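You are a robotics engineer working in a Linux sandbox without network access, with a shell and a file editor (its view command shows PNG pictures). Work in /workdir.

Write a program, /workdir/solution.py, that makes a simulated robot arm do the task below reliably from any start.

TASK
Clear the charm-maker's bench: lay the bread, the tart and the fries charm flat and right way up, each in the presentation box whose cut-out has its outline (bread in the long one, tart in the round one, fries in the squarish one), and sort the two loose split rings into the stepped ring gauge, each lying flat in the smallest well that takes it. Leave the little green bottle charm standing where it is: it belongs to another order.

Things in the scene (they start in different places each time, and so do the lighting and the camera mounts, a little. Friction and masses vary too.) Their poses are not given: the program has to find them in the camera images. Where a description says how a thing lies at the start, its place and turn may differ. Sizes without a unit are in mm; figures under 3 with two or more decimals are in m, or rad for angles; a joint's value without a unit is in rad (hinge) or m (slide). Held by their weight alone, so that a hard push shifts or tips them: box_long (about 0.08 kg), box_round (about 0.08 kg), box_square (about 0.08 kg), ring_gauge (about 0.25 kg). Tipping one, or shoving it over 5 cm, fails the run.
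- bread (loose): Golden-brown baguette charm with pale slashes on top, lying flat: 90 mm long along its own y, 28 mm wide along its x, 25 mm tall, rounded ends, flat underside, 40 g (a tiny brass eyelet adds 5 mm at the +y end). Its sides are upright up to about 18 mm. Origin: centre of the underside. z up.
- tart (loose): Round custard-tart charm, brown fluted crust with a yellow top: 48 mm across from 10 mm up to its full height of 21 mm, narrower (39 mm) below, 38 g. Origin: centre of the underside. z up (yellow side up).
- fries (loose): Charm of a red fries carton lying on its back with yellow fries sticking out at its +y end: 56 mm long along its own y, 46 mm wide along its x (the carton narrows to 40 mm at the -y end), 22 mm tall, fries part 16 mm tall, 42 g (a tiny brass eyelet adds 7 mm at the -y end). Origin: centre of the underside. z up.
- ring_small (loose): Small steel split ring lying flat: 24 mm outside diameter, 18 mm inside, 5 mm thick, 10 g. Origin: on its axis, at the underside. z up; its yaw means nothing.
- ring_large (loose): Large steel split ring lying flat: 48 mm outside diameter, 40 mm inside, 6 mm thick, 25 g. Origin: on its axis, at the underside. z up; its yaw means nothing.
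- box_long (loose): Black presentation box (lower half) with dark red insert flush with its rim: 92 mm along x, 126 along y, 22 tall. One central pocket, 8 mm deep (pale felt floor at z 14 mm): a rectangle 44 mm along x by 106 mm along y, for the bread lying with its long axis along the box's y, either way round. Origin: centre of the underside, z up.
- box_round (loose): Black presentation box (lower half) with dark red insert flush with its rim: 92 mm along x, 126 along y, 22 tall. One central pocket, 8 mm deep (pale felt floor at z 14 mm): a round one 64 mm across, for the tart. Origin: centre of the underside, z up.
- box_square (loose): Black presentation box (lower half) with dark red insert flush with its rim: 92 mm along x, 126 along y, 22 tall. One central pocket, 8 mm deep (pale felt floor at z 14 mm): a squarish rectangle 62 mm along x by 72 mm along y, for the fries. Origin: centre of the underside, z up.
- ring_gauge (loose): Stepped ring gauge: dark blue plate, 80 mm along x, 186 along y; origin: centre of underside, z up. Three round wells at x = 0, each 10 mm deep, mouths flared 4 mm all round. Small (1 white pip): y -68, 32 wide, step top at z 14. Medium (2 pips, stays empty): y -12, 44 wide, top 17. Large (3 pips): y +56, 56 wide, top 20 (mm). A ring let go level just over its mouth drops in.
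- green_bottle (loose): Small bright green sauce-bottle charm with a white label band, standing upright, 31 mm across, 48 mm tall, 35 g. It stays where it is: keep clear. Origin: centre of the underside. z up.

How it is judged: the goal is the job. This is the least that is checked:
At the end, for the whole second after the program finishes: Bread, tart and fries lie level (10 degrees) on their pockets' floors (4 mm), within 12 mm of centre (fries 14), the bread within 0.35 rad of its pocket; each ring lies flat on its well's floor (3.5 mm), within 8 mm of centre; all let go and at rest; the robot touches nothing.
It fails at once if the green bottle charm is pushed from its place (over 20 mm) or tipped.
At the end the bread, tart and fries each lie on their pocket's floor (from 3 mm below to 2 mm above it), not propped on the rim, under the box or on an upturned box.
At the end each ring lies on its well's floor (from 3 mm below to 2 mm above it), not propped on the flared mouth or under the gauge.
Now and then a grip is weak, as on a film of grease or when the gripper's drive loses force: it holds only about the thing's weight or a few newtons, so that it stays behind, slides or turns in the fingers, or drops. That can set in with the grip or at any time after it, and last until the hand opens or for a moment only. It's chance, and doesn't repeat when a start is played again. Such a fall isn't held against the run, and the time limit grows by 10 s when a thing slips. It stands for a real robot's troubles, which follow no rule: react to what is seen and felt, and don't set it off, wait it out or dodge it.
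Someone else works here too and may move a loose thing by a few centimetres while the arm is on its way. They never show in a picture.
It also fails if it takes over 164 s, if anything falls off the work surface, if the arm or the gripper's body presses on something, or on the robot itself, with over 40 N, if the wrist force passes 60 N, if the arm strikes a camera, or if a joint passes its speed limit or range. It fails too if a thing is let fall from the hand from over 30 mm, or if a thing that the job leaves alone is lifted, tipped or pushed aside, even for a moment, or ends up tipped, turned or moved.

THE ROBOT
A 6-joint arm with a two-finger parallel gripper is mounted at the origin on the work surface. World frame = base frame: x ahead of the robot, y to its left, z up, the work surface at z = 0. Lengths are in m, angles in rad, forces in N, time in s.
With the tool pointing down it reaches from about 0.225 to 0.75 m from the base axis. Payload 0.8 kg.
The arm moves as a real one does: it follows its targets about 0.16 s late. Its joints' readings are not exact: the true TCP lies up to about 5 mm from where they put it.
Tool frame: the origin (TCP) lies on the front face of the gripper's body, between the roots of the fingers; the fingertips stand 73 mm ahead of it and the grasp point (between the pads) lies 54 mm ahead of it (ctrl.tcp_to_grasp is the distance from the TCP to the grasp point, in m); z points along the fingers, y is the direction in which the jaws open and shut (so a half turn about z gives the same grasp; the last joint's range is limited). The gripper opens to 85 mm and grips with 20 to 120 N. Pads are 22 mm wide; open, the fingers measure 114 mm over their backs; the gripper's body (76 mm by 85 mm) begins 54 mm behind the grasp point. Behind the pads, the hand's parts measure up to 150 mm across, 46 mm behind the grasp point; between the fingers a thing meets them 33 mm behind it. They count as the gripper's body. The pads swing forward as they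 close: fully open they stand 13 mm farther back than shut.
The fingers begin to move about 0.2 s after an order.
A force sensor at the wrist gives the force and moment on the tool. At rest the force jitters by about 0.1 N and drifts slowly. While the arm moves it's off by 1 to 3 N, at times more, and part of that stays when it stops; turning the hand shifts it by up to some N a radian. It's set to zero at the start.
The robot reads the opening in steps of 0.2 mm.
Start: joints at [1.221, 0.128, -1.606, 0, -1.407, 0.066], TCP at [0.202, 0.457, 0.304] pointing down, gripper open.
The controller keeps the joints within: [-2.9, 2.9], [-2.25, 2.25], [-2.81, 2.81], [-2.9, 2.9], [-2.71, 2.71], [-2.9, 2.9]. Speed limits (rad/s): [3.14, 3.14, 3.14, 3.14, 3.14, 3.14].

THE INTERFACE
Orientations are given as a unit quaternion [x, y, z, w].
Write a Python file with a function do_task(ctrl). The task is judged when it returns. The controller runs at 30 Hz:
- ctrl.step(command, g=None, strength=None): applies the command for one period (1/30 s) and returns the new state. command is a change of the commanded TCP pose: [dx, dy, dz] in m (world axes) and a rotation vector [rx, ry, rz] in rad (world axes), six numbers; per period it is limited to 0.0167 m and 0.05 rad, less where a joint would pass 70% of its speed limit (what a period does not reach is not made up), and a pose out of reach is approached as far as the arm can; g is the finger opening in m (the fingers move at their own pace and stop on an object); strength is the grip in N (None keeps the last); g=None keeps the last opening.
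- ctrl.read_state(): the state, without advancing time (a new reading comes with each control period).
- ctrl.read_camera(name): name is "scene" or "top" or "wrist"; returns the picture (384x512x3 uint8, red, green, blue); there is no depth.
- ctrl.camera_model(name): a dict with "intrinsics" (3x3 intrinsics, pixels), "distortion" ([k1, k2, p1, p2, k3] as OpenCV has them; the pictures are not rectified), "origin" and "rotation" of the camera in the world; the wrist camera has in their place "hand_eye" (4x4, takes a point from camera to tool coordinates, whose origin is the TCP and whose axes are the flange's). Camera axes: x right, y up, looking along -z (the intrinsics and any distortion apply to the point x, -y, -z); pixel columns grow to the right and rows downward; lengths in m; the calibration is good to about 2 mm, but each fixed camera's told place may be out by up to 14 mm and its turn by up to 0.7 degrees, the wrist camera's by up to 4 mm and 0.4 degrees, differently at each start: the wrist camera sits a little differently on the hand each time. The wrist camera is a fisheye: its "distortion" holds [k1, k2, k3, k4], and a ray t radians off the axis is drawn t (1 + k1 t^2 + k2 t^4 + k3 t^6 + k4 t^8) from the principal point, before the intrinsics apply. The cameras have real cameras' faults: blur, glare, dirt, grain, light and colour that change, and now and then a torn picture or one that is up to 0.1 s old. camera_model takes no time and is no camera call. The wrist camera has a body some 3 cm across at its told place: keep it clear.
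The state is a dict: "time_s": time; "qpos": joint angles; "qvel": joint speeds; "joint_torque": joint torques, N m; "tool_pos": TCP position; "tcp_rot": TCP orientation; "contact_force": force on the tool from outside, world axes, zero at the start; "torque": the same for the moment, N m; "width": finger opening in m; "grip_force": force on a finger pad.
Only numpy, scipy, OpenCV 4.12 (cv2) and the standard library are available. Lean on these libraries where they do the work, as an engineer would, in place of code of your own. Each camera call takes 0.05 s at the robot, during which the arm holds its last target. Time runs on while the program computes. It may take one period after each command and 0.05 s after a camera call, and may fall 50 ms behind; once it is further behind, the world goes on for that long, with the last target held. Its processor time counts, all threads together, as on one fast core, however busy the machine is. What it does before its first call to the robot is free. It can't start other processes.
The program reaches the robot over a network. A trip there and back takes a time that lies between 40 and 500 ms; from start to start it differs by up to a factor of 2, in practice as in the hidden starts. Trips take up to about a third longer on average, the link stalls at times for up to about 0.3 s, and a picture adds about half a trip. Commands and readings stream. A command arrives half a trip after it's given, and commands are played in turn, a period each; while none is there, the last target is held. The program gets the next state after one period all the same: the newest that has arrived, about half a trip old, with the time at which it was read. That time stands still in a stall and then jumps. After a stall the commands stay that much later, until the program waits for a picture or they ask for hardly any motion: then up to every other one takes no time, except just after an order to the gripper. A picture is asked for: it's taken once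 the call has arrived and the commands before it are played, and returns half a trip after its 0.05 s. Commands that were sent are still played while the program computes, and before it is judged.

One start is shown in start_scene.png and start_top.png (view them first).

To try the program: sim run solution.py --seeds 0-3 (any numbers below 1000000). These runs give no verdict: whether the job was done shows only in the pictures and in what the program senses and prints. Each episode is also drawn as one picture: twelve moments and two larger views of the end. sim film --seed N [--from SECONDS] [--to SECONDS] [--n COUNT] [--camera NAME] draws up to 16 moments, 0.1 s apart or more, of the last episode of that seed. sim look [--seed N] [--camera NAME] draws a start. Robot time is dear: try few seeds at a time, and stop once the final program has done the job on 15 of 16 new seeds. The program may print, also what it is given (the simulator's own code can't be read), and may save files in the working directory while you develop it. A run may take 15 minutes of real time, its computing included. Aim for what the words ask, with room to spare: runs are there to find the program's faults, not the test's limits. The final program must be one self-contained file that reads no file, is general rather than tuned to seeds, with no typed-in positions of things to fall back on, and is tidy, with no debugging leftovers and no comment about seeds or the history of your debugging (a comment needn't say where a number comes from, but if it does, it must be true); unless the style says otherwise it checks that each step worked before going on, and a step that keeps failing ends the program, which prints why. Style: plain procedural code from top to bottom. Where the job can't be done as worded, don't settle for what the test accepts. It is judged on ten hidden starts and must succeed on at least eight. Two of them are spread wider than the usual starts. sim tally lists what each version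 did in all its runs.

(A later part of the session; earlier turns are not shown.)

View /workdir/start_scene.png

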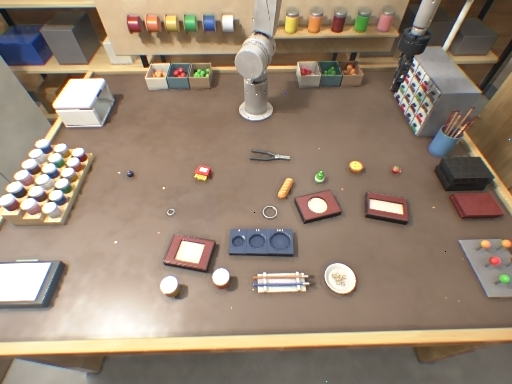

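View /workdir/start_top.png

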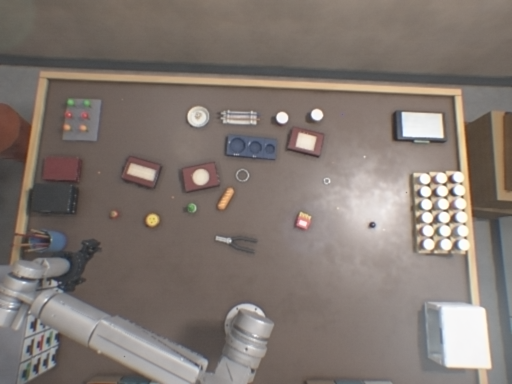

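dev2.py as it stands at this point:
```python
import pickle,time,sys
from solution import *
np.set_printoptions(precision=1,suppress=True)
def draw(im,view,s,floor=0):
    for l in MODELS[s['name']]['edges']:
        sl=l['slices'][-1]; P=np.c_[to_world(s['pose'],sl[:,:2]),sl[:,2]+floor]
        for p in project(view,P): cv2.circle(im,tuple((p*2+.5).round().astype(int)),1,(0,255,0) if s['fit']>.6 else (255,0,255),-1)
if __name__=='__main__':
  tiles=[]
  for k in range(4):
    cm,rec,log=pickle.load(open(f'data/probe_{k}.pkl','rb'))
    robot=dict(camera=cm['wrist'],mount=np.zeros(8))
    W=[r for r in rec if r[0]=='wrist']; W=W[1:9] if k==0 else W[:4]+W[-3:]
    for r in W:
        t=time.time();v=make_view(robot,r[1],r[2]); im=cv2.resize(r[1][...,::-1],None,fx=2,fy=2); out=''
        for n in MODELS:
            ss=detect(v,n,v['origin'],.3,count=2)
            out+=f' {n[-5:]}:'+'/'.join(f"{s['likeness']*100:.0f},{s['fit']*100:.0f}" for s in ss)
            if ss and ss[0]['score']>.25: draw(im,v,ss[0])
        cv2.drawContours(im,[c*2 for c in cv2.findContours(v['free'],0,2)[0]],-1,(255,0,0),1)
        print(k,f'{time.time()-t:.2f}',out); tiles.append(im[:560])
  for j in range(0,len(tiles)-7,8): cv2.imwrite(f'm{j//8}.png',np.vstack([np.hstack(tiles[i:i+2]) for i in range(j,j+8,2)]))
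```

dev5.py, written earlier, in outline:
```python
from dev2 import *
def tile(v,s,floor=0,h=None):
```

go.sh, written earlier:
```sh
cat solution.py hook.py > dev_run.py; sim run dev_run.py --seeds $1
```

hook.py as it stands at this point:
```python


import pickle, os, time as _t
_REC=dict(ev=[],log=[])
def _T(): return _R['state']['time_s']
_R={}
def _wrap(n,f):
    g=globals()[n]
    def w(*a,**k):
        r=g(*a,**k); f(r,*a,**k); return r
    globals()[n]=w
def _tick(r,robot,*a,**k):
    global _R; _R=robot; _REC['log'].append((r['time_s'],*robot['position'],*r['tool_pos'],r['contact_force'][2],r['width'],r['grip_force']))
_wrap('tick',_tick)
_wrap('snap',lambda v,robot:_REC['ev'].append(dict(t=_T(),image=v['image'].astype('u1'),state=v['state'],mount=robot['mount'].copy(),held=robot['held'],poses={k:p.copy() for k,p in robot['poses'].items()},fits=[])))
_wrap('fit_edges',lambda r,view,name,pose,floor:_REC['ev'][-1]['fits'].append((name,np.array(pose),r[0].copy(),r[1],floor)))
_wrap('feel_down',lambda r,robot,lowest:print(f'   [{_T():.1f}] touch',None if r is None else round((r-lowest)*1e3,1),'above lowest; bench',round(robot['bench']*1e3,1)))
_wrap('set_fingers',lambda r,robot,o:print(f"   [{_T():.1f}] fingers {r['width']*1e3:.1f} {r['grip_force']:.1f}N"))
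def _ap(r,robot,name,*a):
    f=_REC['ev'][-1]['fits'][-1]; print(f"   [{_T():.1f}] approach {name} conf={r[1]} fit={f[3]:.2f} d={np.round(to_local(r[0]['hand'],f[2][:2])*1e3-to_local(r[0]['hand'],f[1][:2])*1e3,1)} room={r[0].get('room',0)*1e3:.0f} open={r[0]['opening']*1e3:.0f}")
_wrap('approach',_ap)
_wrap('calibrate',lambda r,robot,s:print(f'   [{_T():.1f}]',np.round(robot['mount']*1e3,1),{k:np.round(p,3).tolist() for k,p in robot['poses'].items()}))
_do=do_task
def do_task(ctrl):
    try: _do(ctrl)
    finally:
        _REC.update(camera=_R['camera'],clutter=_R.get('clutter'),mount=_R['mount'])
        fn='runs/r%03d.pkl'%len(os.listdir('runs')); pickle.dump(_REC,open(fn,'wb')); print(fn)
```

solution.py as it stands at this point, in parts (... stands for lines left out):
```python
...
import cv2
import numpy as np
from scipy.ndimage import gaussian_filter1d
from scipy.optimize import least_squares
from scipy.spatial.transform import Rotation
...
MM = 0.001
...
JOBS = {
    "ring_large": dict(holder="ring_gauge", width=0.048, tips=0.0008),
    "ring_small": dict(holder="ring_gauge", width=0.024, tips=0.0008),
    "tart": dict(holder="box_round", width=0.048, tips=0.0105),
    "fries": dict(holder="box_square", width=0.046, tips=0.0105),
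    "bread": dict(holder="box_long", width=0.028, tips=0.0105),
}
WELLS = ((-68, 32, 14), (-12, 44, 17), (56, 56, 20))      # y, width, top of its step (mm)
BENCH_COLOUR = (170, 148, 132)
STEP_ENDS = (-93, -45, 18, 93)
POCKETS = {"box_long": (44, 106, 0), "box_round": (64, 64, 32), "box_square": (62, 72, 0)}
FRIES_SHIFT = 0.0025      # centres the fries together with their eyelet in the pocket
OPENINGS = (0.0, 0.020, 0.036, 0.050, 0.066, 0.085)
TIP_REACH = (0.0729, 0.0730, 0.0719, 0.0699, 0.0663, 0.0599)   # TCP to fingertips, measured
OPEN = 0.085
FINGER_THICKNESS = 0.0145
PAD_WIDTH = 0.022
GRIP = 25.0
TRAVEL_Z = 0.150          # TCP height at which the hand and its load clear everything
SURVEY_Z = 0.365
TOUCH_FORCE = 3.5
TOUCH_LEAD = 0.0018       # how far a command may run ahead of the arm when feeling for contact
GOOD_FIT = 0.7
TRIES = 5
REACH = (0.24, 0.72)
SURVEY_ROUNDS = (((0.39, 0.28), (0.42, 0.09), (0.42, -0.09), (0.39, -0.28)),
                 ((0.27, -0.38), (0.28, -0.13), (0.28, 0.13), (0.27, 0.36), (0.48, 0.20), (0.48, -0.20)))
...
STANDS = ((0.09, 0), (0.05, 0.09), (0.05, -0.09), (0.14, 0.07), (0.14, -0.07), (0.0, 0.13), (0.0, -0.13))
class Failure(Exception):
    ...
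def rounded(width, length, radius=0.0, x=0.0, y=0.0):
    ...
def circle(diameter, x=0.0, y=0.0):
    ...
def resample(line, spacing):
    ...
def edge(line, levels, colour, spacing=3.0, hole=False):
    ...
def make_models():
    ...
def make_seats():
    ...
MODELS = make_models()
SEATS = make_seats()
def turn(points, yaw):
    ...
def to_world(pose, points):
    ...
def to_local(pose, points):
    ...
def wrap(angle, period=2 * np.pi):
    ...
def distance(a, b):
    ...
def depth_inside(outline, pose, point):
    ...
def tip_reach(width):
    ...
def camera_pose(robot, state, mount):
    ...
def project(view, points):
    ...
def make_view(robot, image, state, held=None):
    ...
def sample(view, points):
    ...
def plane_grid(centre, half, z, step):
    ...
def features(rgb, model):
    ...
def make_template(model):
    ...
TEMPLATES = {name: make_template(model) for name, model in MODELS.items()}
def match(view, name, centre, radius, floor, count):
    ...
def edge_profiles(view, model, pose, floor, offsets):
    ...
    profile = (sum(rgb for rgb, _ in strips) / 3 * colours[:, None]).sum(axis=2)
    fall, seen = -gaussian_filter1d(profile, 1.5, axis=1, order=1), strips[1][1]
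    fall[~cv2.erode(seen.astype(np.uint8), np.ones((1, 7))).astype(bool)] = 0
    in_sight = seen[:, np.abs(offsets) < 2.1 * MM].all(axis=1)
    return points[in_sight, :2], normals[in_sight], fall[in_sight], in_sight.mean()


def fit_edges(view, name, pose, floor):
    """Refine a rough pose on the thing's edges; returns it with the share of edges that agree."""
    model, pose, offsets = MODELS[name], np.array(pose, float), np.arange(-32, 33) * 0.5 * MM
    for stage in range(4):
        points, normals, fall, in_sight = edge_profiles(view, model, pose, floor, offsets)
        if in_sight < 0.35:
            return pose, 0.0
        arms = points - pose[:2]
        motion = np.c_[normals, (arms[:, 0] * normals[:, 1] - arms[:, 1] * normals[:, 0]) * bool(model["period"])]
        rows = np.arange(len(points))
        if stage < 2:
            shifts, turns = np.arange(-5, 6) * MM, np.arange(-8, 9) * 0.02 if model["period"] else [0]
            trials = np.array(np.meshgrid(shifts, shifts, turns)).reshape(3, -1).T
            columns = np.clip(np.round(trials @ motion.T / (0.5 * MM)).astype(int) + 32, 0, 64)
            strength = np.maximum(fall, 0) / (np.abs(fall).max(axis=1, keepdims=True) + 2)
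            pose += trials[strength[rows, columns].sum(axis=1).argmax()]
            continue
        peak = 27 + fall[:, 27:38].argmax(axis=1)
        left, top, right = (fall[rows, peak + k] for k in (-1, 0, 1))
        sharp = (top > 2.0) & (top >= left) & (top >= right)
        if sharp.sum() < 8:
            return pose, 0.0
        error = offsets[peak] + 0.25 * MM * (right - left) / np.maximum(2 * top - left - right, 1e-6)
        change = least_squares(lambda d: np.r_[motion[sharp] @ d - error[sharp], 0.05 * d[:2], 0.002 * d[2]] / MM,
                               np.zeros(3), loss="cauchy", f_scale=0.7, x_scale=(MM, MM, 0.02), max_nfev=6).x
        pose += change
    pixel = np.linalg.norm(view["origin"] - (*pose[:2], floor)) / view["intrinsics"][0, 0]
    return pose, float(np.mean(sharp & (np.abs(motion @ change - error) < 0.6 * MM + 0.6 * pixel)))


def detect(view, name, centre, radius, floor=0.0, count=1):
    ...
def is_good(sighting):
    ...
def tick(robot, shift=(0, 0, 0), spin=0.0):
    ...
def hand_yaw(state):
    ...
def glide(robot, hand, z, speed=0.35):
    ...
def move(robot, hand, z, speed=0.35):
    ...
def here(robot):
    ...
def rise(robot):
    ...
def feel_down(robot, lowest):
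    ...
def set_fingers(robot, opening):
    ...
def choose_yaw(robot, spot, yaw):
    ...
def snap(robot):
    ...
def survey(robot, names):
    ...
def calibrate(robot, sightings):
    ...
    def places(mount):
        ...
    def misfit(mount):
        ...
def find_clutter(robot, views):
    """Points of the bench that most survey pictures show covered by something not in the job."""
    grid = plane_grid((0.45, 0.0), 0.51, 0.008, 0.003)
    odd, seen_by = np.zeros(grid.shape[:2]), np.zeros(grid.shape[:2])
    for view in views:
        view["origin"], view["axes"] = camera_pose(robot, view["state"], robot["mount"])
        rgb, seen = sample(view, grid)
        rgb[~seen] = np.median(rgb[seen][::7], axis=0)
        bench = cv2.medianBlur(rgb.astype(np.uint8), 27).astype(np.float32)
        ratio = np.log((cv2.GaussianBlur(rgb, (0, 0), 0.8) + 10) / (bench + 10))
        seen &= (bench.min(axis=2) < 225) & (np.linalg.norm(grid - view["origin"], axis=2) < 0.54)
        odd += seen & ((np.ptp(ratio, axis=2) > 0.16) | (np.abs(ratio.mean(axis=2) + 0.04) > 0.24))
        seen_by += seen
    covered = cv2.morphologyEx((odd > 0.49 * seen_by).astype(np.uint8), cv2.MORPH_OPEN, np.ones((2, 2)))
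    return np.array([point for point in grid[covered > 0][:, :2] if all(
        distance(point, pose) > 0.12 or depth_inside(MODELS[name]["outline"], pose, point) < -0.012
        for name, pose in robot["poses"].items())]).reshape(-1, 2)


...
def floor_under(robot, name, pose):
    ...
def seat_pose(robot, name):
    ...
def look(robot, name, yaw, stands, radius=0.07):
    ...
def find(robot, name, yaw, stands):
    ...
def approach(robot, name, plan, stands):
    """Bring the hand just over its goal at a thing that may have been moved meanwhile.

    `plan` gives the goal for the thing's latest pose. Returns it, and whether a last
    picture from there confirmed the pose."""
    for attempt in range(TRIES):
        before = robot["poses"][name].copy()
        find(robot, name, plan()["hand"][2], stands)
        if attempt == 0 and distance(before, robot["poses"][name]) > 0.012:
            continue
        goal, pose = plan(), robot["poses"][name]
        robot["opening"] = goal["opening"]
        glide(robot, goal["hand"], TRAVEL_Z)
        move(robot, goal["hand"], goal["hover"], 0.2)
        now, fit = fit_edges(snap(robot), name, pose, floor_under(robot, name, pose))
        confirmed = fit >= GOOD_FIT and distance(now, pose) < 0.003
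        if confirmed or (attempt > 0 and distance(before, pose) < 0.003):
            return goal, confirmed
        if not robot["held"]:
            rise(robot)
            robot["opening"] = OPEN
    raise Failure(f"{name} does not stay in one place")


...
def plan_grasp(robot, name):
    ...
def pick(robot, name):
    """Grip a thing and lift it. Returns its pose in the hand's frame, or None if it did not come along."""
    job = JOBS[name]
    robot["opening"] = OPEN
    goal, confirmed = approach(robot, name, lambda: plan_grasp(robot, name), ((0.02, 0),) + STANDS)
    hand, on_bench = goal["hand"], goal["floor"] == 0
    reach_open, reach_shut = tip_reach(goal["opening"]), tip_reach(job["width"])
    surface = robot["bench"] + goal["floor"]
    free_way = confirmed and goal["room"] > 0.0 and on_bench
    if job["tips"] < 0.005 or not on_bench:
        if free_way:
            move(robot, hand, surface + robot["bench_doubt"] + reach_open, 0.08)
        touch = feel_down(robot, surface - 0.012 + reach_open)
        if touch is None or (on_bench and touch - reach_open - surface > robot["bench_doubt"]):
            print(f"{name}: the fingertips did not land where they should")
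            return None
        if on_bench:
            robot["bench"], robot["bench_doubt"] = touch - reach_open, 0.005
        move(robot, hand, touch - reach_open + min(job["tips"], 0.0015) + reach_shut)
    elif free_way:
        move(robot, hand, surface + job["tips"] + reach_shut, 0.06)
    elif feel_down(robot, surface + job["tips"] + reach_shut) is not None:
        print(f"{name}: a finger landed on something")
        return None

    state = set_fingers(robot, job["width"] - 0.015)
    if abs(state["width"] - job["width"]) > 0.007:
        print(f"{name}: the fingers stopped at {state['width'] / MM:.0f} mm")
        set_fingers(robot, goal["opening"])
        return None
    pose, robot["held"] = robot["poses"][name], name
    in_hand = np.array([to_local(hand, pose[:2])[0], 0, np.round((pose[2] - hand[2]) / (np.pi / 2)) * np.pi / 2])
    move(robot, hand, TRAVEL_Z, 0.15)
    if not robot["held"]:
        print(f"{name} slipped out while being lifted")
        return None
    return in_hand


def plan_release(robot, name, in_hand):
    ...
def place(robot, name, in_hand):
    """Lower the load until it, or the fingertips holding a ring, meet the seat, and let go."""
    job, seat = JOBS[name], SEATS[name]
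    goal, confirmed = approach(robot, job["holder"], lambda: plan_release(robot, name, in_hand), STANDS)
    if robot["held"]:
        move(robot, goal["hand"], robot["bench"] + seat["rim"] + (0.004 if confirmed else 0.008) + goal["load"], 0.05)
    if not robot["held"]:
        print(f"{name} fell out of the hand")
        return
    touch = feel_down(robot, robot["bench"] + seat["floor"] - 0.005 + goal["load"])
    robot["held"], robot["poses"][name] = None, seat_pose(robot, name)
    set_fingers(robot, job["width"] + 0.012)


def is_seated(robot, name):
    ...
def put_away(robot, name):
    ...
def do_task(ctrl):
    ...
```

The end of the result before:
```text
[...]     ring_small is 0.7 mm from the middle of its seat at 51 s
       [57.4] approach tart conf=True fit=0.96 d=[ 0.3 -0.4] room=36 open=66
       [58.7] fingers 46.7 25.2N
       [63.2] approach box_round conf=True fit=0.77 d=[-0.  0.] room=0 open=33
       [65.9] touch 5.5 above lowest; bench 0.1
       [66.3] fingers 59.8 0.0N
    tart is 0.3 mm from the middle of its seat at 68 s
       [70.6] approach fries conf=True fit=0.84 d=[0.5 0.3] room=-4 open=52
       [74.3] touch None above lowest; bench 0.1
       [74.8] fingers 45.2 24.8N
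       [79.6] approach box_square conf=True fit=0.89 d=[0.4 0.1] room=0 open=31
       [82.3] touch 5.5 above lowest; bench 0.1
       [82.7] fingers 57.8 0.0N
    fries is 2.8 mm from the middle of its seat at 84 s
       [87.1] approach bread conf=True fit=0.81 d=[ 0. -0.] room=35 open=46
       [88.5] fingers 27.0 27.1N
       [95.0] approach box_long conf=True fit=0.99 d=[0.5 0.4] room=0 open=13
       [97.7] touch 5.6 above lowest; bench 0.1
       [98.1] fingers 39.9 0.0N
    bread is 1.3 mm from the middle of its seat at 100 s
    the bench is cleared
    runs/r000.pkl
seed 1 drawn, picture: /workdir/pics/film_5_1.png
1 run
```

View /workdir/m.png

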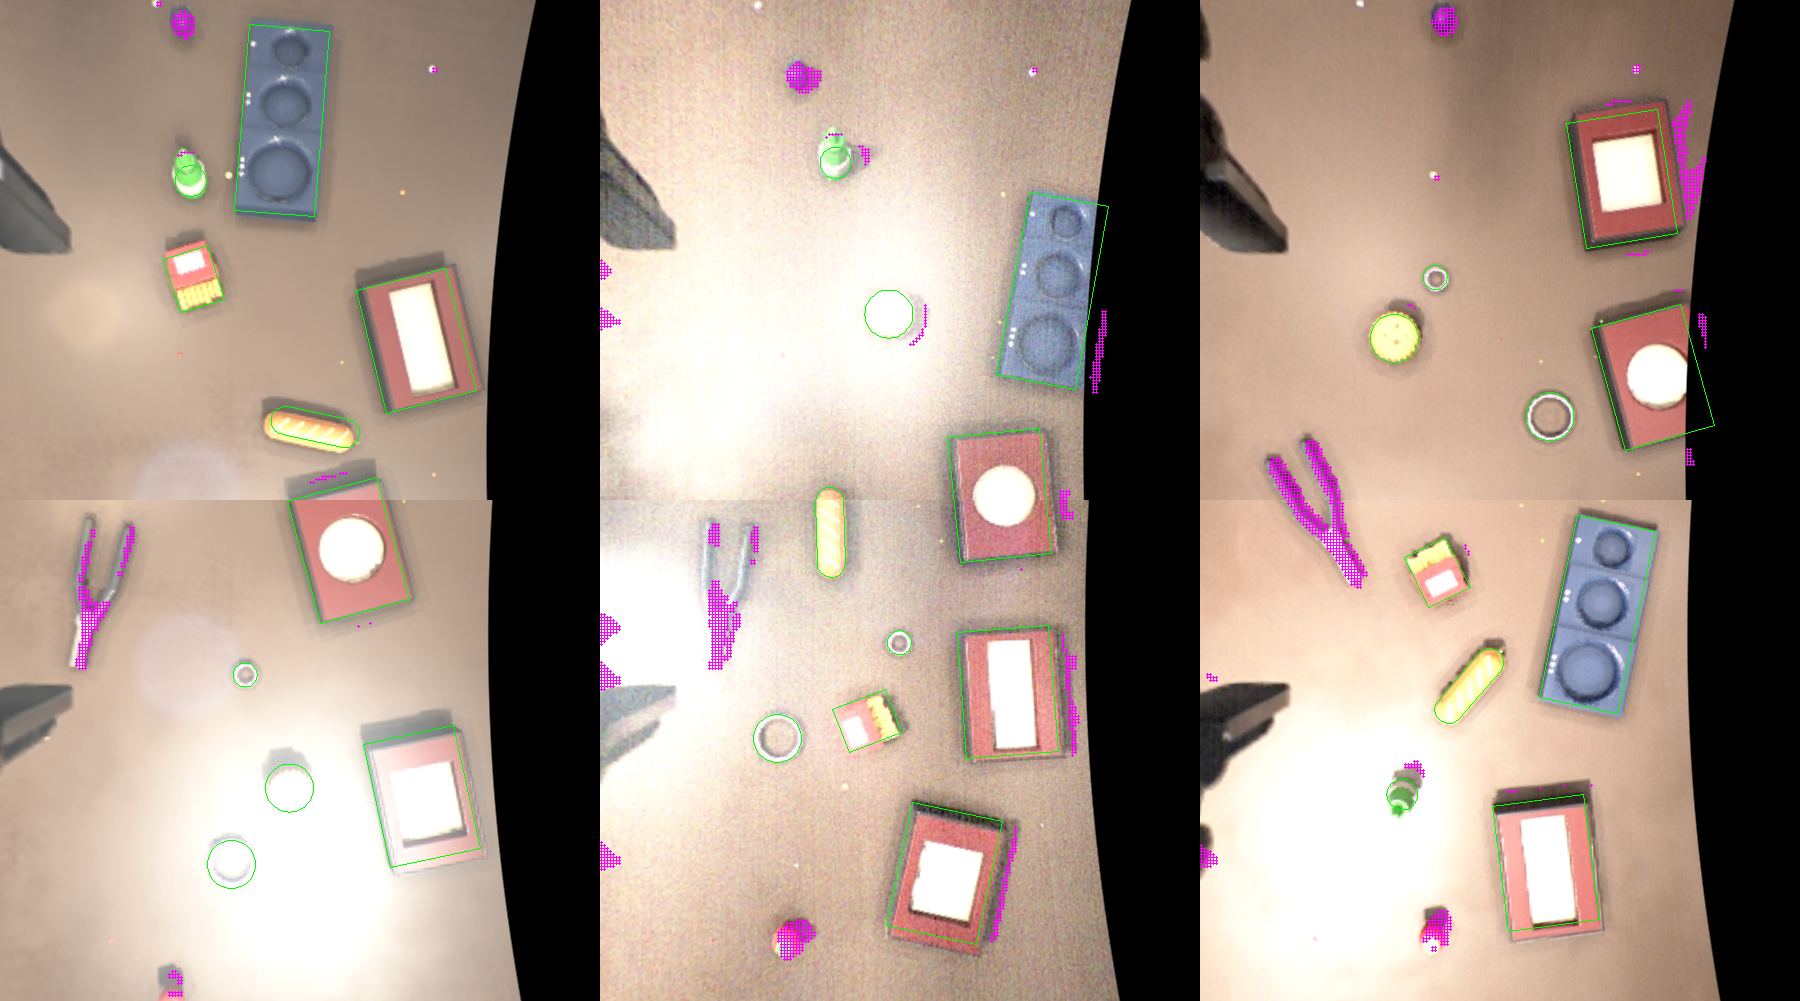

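```bash
cd /workdir; cat > show.py <<'E'
from dev2 import *
D=pickle.load(open(f'runs/r{int(sys.argv[1]):03d}.pkl','rb')); t0=float(sys.argv[2]); t1=float(sys.argv[3]); tiles=[]
for e in D['ev']:
    if not t0<=e['t']<=t1: continue
    v=make_view(dict(camera=D['camera'],mount=e['mount']),e['image'],e['state'],e['held'])
    im=cv2.resize(e['image'][...,::-1],None,fx=2,fy=2)
    for n,p0,p,f,fl in e['fits']: draw(im,v,dict(name=n,pose=p,fit=f),fl)
    cv2.drawContours(im,[c*2 for c in cv2.findContours(v['free'],0,2)[0]],-1,(255,0,0),1)
    im=cv2.resize(im[:600,130:930],(400,300),interpolation=cv2.INTER_AREA)
    cv2.putText(im,f"{e['t']:.1f} "+' '.join(f'{f[0][-4:]}{f[3]:.2f}' for f in e['fits'][:5]),(2,14),0,.45,(255,0,0),1); tiles.append(im)
w=5;tiles+=[tiles[0]*0]*(-len(tiles)%w); cv2.imwrite('m.png',np.vstack([np.hstack(tiles[i:i+w]) for i in range(0,len(tiles),w)]))
E
python3 show.py 0 14.2 200
```

View /workdir/m.png

View /workdir/pics/film_5_1.png

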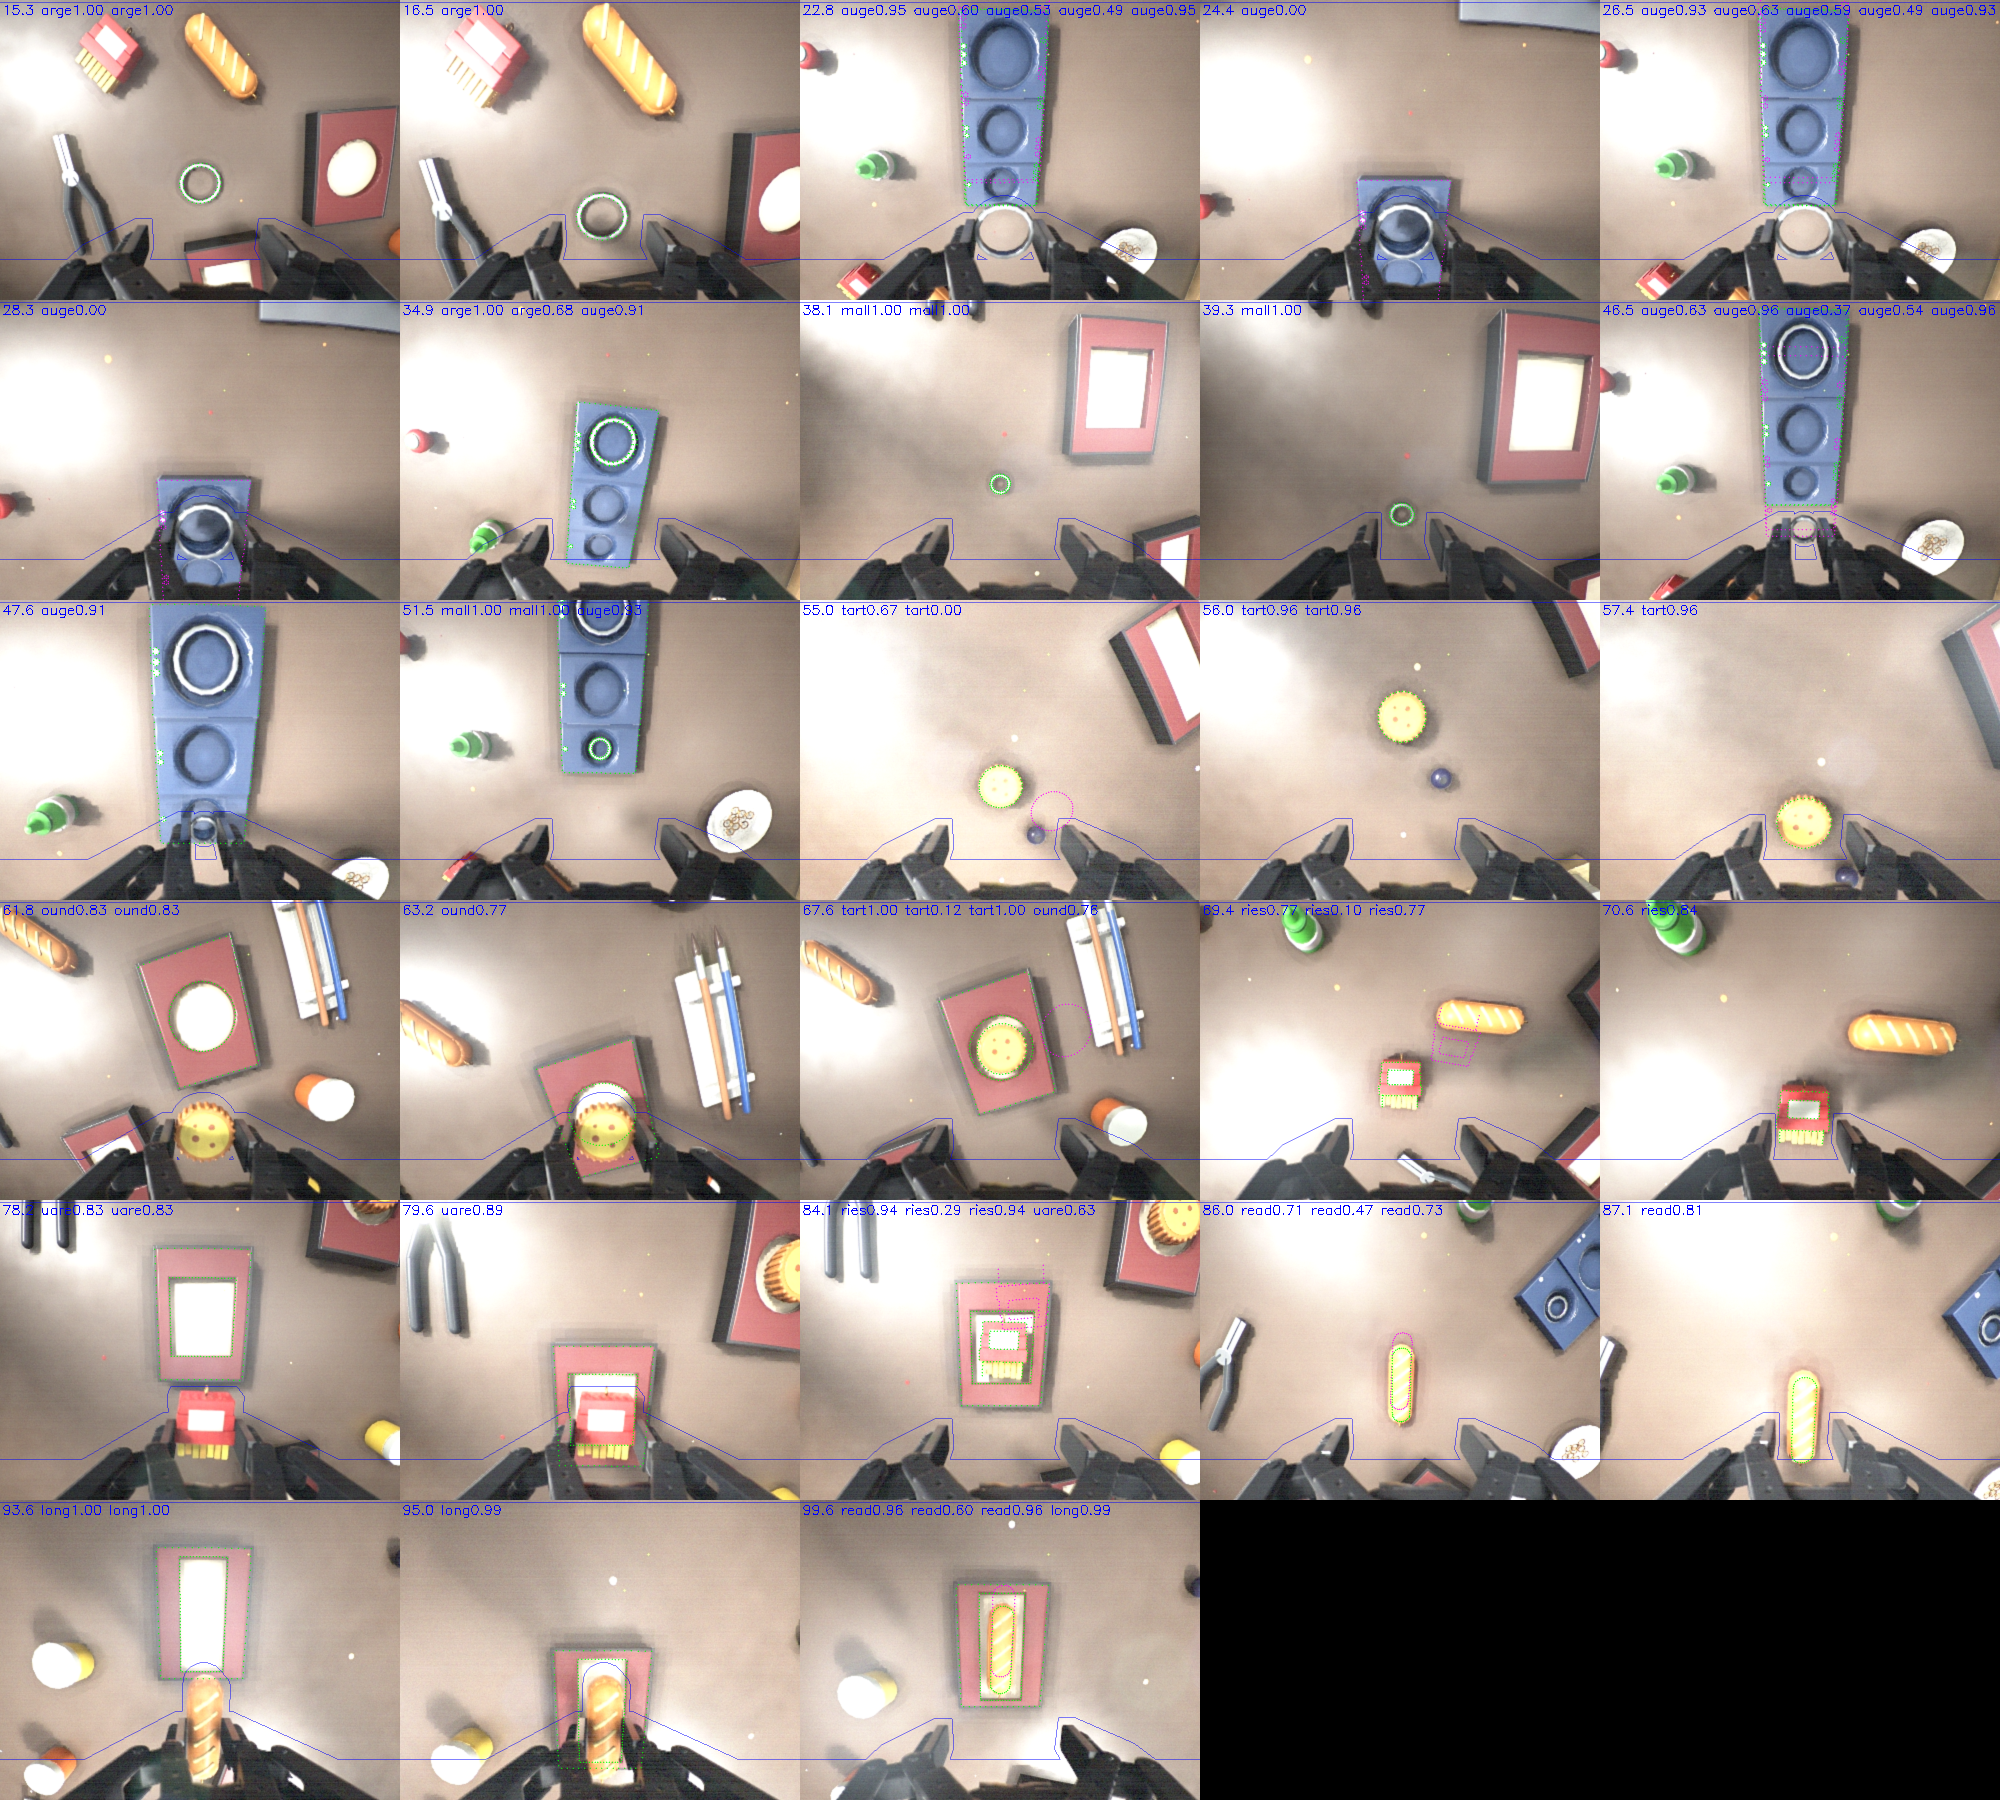

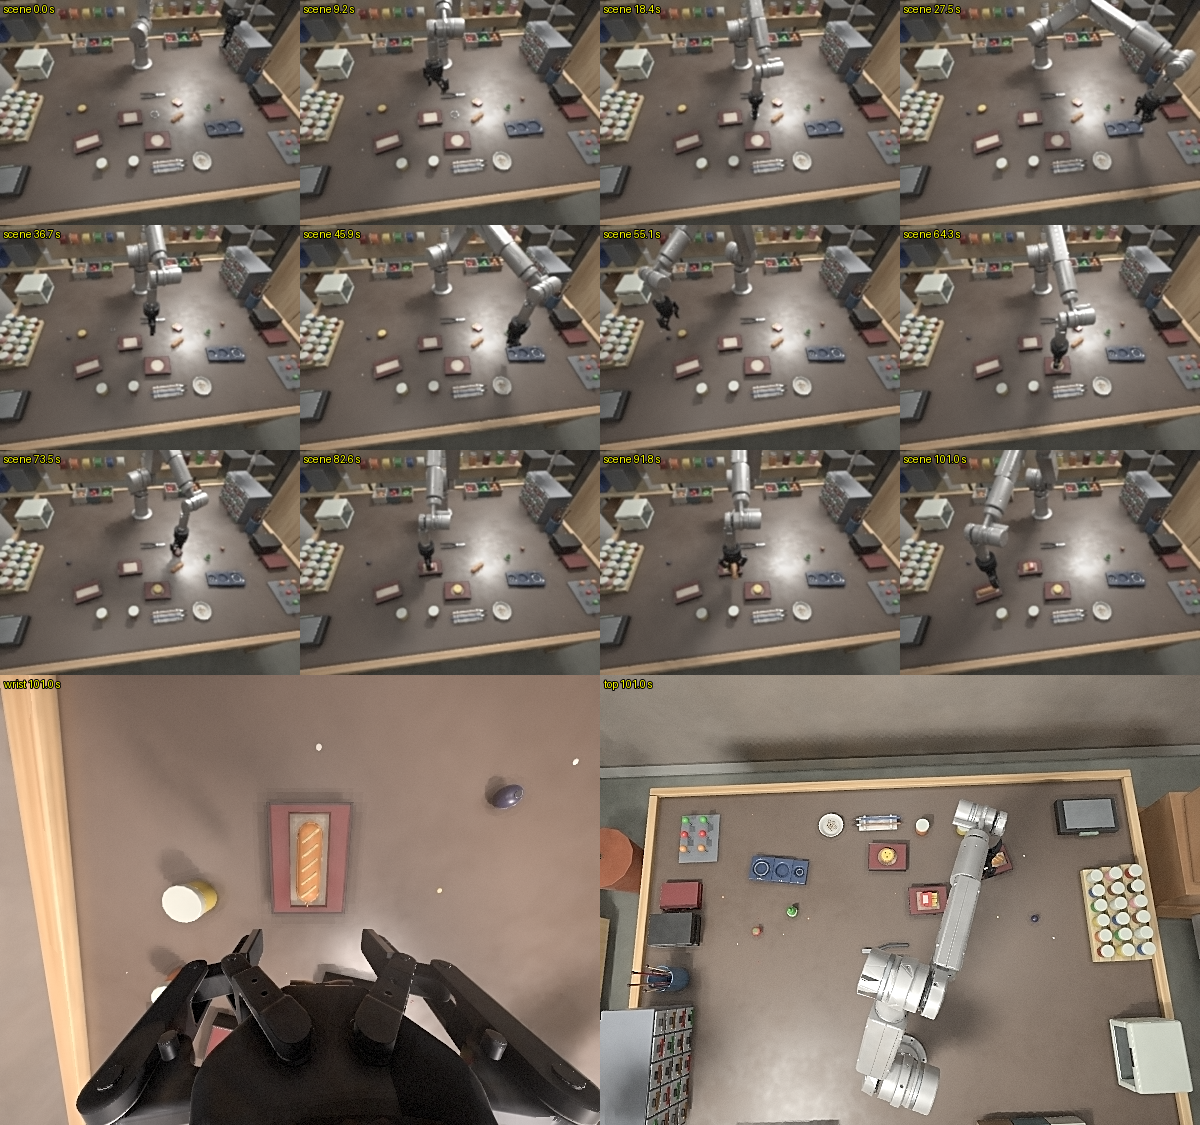

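```bash
cd /workdir; python3 - <<'E'
s=open('solution.py').read()
s=s.replace("def fit_edges(view, name, pose, floor):","def fit_edges(view, name, pose, floor, least_in_sight=0.4):").replace("if in_sight < 0.35:","if in_sight < least_in_sight:")
s=s.replace("now, fit = fit_edges(snap(robot), name, pose, floor_under(robot, name, pose))","now, fit = fit_edges(snap(robot), name, pose, floor_under(robot, name, pose), least_in_sight=0.12)")
s=s.replace("""    robot["held"], robot["poses"][name] = None""","""    if touch is not None and job["tips"] < 0.005:
        move(robot, goal["hand"], touch + 0.003)        # out of the flare, so that the fingers can open
    robot["held"], robot["poses"][name] = None""")
s=s.replace('goal["room"] > 0.0 and','goal["room"] > -0.003 and').replace("point) < -0.012","point) < -0.017")
open('solution.py','w').write(s)
s=open('hook.py').read().replace("pose,floor:","pose,floor,**k:");open('hook.py','w').write(s)
E
cat > dev7.py <<'E'
from dev5 import *
import glob, solution as S
def cases():
    for fn in sorted(glob.glob('runs/*.pkl')):
        D=pickle.load(open(fn,'rb'))
        for e in D['ev']:
            v=make_view(dict(camera=D['camera'],mount=D['mount']),e['image'],e['state'],e['held']); best={}
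            for n,p0,p,f,fl in e['fits']:
                if n in e['poses'] and distance(p,e['poses'][n])<.012 and f>best.get(n,(0,.4))[1]: best[n]=(p,f,fl)
            for n,(p,f,fl) in best.items(): yield v,n,p,fl
C=list(cases())
def ev(tag,names):
    r=np.array([(lambda x:(x[1],distance(x[0],p)*1e3))(fit_edges(v,n,p,fl)) for v,n,p,fl in C if n in names]); r=r[r[:,0]>0]
    print(tag,len(r),'fit pct',np.percentile(r[:,0]*100,[0,10,25,50,75]),'shift',np.percentile(r[:,1],[50,90,100]))
if __name__=='__main__':
  for col,lv in [((.2,.5,.3),[(14,0),(22,0)]),((-1,1,0),[(14,0),(22,0)]),((-1,1,0),[(22,0)]),((-.5,.8,0),[(14,0),(22,0)]),((-.7,.9,0),[(14,0),(22,0)]),((-.9,1,0),[(22,0)])]:
    for n,p in POCKETS.items(): MODELS[n]['edges'][1]=edge(rounded(*p),lv,col,hole=True)
    ev(str((col,lv)),POCKETS)
  for d in (45,46,47,48):
    for col in ((1,0,-1),(1.2,0,-.8),(1,0,-.5)):
      MODELS['tart']['edges']=[edge(circle(d),[(0,4),(10,0),(20,0)],col)]; ev(str((d,col)),['tart'])
  for i in (0,.5,1):
    for col in ((1,0,-1),(1.2,0,-.8),(1,0,-.5)):
      MODELS['bread']['edges']=[edge(rounded(28,90,14),[(0,i),(12,i),(17,1.1+i),(21,3.9+i)],col)]; ev(str((i,col)),['bread'])
E
sh go.sh 2-3;  python3 dev7.py
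```

```text
seed 2: ran (115.91 s, 2.65 s of it while the program computed)
  peaks (forces smoothed over 0.04 s; joint_speed as a share of its limit): {'wrist_N': 12.13, 'joint_speed': 0.5}; upsets: ['bread was moved 19 mm at 24.3 s']
  printed:
    camera calibrated on 30 sightings: shift [ 4.8 -1.   0.7] mm
       [15.1] [ 4.8 -1.   0.7 -0.6  1.4 -4.2 -5.8  1.9] {'box_long': [0.621, -0.157, 2.898], 'box_round': [0.553, 0.052, 2.875], 'green_bottle': [0.395, -0.317, 0.0], 'bread': [0.511, -0.068, 1.772], 'fries': [0.399, -0.22, 5.999], 'box_square': [0.626, 0.297, 2.933], 'ring_small': [0.449, 0.177, 0.0], 'ring_gauge': [0.487, -0.377, 0.082], 'tart': [0.494, 0.289, 0.0], 'ring_large': [0.436, 0.366, 0.0]}
       [17.8] approach ring_large conf=True fit=1.00 d=[-0.1  0.1] room=58 open=66
       [20.3] touch 12.1 above lowest; bench 0.0
       [21.5] fingers 45.7 25.6N
       [27.9] approach ring_gauge conf=True fit=1.00 d=[0.2 0.3] room=0 open=33
       [30.0] touch 12.1 above lowest; bench 0.1
       [31.4] fingers 59.8 0.0N
    ring_large is 0.6 mm from the middle of its seat at 33 s
       [36.7] approach ring_small conf=True fit=1.00 d=[0.2 0.4] room=58 open=42
       [38.8] touch 12.0 above lowest; bench 0.1
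       [40.1] fingers 21.4 24.5N
       [49.0] approach ring_gauge conf=False fit=1.00 d=[-3.1  0.7] room=0 open=9
       [51.5] touch 13.2 above lowest; bench 0.1
       [52.6] fingers 35.7 0.0N
    ring_small is 2.7 mm from the middle of its seat at 54 s
       [63.9] approach tart conf=False fit=0.47 d=[0.3 0.3] room=33 open=66
       [67.1] touch None above lowest; bench 0.1
       [67.7] fingers 46.7 25.7N
       [71.2] approach box_round conf=True fit=0.71 d=[0.5 0.5] room=0 open=33
       [73.9] touch 5.3 above lowest; bench 0.1
       [74.3] fingers 59.8 0.0N
    tart is 0.8 mm from the middle of its seat at 76 s
       [84.4] approach fries conf=False fit=0.10 d=[0.  1.6] room=45 open=64
       [87.5] touch None above lowest; bench 0.1
       [88.1] fingers 45.2 26.1N
       [94.3] approach box_square conf=True fit=0.76 d=[-2.9  0.5] room=0 open=31
       [97.4] touch 5.4 above lowest; bench 0.1
       [97.8] fingers 57.8 0.0N
    fries is 2.2 mm from the middle of its seat at 99 s
       [103.2] approach bread conf=True fit=1.00 d=[-0.7 -0.3] room=29 open=46
       [104.6] fingers 27.0 27.9N
       [108.8] approach box_long conf=True fit=0.81 d=[-0.4  0.5] room=0 open=13
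       [111.5] touch 5.5 above lowest; bench 0.1
       [111.9] fingers 39.9 0.0N
    bread is 2.5 mm from the middle of its seat at 115 s
    the bench is cleared
    runs/r002.pkl
seed 3: ran (101.34 s, 2.81 s of it while the program computed)
  peaks (forces smoothed over 0.04 s; joint_speed as a share of its limit): {'wrist_N': 14.09, 'joint_speed': 0.52}; upsets: ['bread was moved 25 mm at 10.1 s']
  printed:
    camera calibrated on 29 sightings: shift [1.1 0.7 3.5] mm
       [15.6] [ 1.1  0.7  3.5  0.3  0.7 -3.7 -3.9  4.5] {'tart': [0.431, 0.049, 0.0], 'box_round': [0.607, 0.114, 2.937], 'ring_large': [0.43, 0.141, 0.0], 'box_long': [0.674, -0.185, 0.055], 'ring_gauge': [0.454, -0.261, 0.28], 'green_bottle': [0.439, 0.371, 0.0], 'ring_small': [0.369, -0.26, 0.0], 'bread': [0.408, 0.298, 2.793], 'box_square': [0.57, 0.345, 0.01], 'fries': [0.331, -0.388, 5.264]}
       [18.8] approach ring_large conf=True fit=0.98 d=[ 0.  -0.3] room=50 open=66
       [21.3] touch 12.0 above lowest; bench 0.0
       [22.6] fingers 46.4 25.6N
       [29.0] approach ring_gauge conf=True fit=1.00 d=[ 0.6 -0.1] room=0 open=33
       [31.2] touch 12.4 above lowest; bench 0.0
       [32.4] fingers 59.8 0.0N
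    ring_large is 1.7 mm from the middle of its seat at 34 s
       [37.2] approach ring_small conf=True fit=1.00 d=[ 0.2 -0.3] room=22 open=42
       [39.3] touch 12.0 above lowest; bench 0.0
       [40.6] fingers 21.4 24.5N
       [45.5] approach ring_gauge conf=True fit=1.00 d=[-1.9  0.4] room=0 open=9
       [47.5] touch 13.6 above lowest; bench 0.1
       [48.7] fingers 35.5 0.0N
    ring_small is 2.2 mm from the middle of its seat at 50 s
       [53.7] approach tart conf=True fit=1.00 d=[ 0.2 -0.5] room=70 open=66
       [55.1] fingers 46.7 24.8N
       [59.5] approach box_round conf=True fit=0.88 d=[ 1.  -0.2] room=0 open=33
       [62.5] touch 5.5 above lowest; bench 0.1
       [63.0] fingers 59.8 0.0N
    tart is 0.4 mm from the middle of its seat at 64 s
       [70.4] approach fries conf=True fit=0.71 d=[ 0.7 -0.1] room=35 open=64
       [71.8] fingers 45.2 26.0N
       [79.3] approach box_square conf=True fit=0.89 d=[0.1 0. ] room=0 open=31
       [82.5] touch 5.4 above lowest; bench 0.1
       [82.9] fingers 57.6 0.0N
    fries is 2.1 mm from the middle of its seat at 84 s
       [87.4] approach bread conf=True fit=1.00 d=[-0.2 -0.6] room=1 open=34
       [88.7] fingers 27.0 27.2N
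       [94.4] approach box_long conf=True fit=0.72 d=[-0.6 -0.3] room=0 open=13
       [97.5] touch 5.5 above lowest; bench 0.1
       [97.9] fingers 39.9 0.0N
    bread is 2.7 mm from the middle of its seat at 100 s
    the bench is cleared
    runs/r001.pkl
seed 2 drawn, picture: /workdir/pics/film_7_2.png
seed 3 drawn, picture: /workdir/pics/film_7_3.png
2 run
((0.2, 0.5, 0.3), [(14, 0), (22, 0)]) 38 fit pct [51.3 69.7 76.5 86.4 91.2] shift [0.  5.4 6.6]
((-1, 1, 0), [(14, 0), (22, 0)]) 38 fit pct [46.8 76.1 79.4 85.2 92.9] shift [0.6 5.5 6.6]
((-1, 1, 0), [(22, 0)]) 36 fit pct [39.2 78.  86.2 93.8 98.5] shift [0.5 5.5 6.8]
((-0.5, 0.8, 0), [(14, 0), (22, 0)]) 38 fit pct [48.7 75.7 87.4 94.1 98.6] shift [0.2 5.6 6.6]
((-0.7, 0.9, 0), [(14, 0), (22, 0)]) 38 fit pct [48.7 77.2 87.5 94.6 98.1] shift [0.3 5.6 6.6]
((-0.9, 1, 0), [(22, 0)]) 36 fit pct [39.2 73.2 78.  87.5 96.4] shift [0.5 5.5 6.8]
(45, (1, 0, -1)) 16 fit pct [40.4 44.7 48.9 57.4 72.3] shift [1.2 5.2 6.5]
(45, (1.2, 0, -0.8)) 16 fit pct [38.3 45.7 56.9 68.1 72.9] shift [1.  5.1 6.1]
(45, (1, 0, -0.5)) 16 fit pct [36.2 41.5 61.2 70.2 76.6] shift [1.  5.6 5.7]
(46, (1, 0, -1)) 16 fit pct [41.7 49.  75.  81.2 87.5] shift [0.4 5.1 5.8]
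(46, (1.2, 0, -0.8)) 16 fit pct [37.5 49.  80.7 89.6 93.8] shift [0.2 5.2 5.9]
(46, (1, 0, -0.5)) 16 fit pct [37.5 55.2 77.1 88.5 95.8] shift [0.3 5.2 5.9]
(47, (1, 0, -1)) 16 fit pct [46.9 58.2 91.8 96.9 98.5] shift [0.  5.1 5.9]
(47, (1.2, 0, -0.8)) 16 fit pct [ 40.8  62.2  88.8  96.9 100. ] shift [0.2 5.3 6.1]
(47, (1, 0, -0.5)) 16 fit pct [ 36.7  61.2  85.2  96.9 100. ] shift [0.3 5.3 6.1]
(48, (1, 0, -1)) 16 fit pct [46.  61.  79.5 92.  97. ] shift [0.4 5.2 6.1]
(48, (1.2, 0, -0.8)) 16 fit pct [46.  59.  79.  86.  95.5] shift [0.6 5.3 6.2]
(48, (1, 0, -0.5)) 16 fit pct [36. 54. 77. 84. 95.] shift [0.7 5.4 6.3]
(0, (1, 0, -1)) 11 fit pct [57.1 58.6 90.2 96.5 99.3] shift [0.4 3.8 6.9]
(0, (1.2, 0, -0.8)) 11 fit pct [57.1 58.6 91.8 95.1 99.3] shift [0.7 3.7 7.2]
(0, (1, 0, -0.5)) 11 fit pct [48.6 71.4 90.4 96.7 99.3] shift [1.  3.7 7.4]
(0.5, (1, 0, -1)) 11 fit pct [60.  62.9 72.1 94.3 96.4] shift [0.2 3.8 6.7]
(0.5, (1.2, 0, -0.8)) 11 fit pct [64.3 70.  81.2 98.4 99.3] shift [0.3 3.9 7. ]
(0.5, (1, 0, -0.5)) 11 fit pct [ 64.3  72.9  83.   95.7 100. ] shift [0.6 3.9 7.2]
(1, (1, 0, -1)) 11 fit pct [50.  55.7 57.6 65.1 77.1] shift [1.  3.9 7.1]
(1, (1.2, 0, -0.8)) 11 fit pct [54.3 58.1 58.7 68.6 82.1] shift [0.8 3.9 6.6]
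(1, (1, 0, -0.5)) 11 fit pct [54.3 55.7 59.2 65.7 83.6] shift [0.8 3.9 6.8]
```

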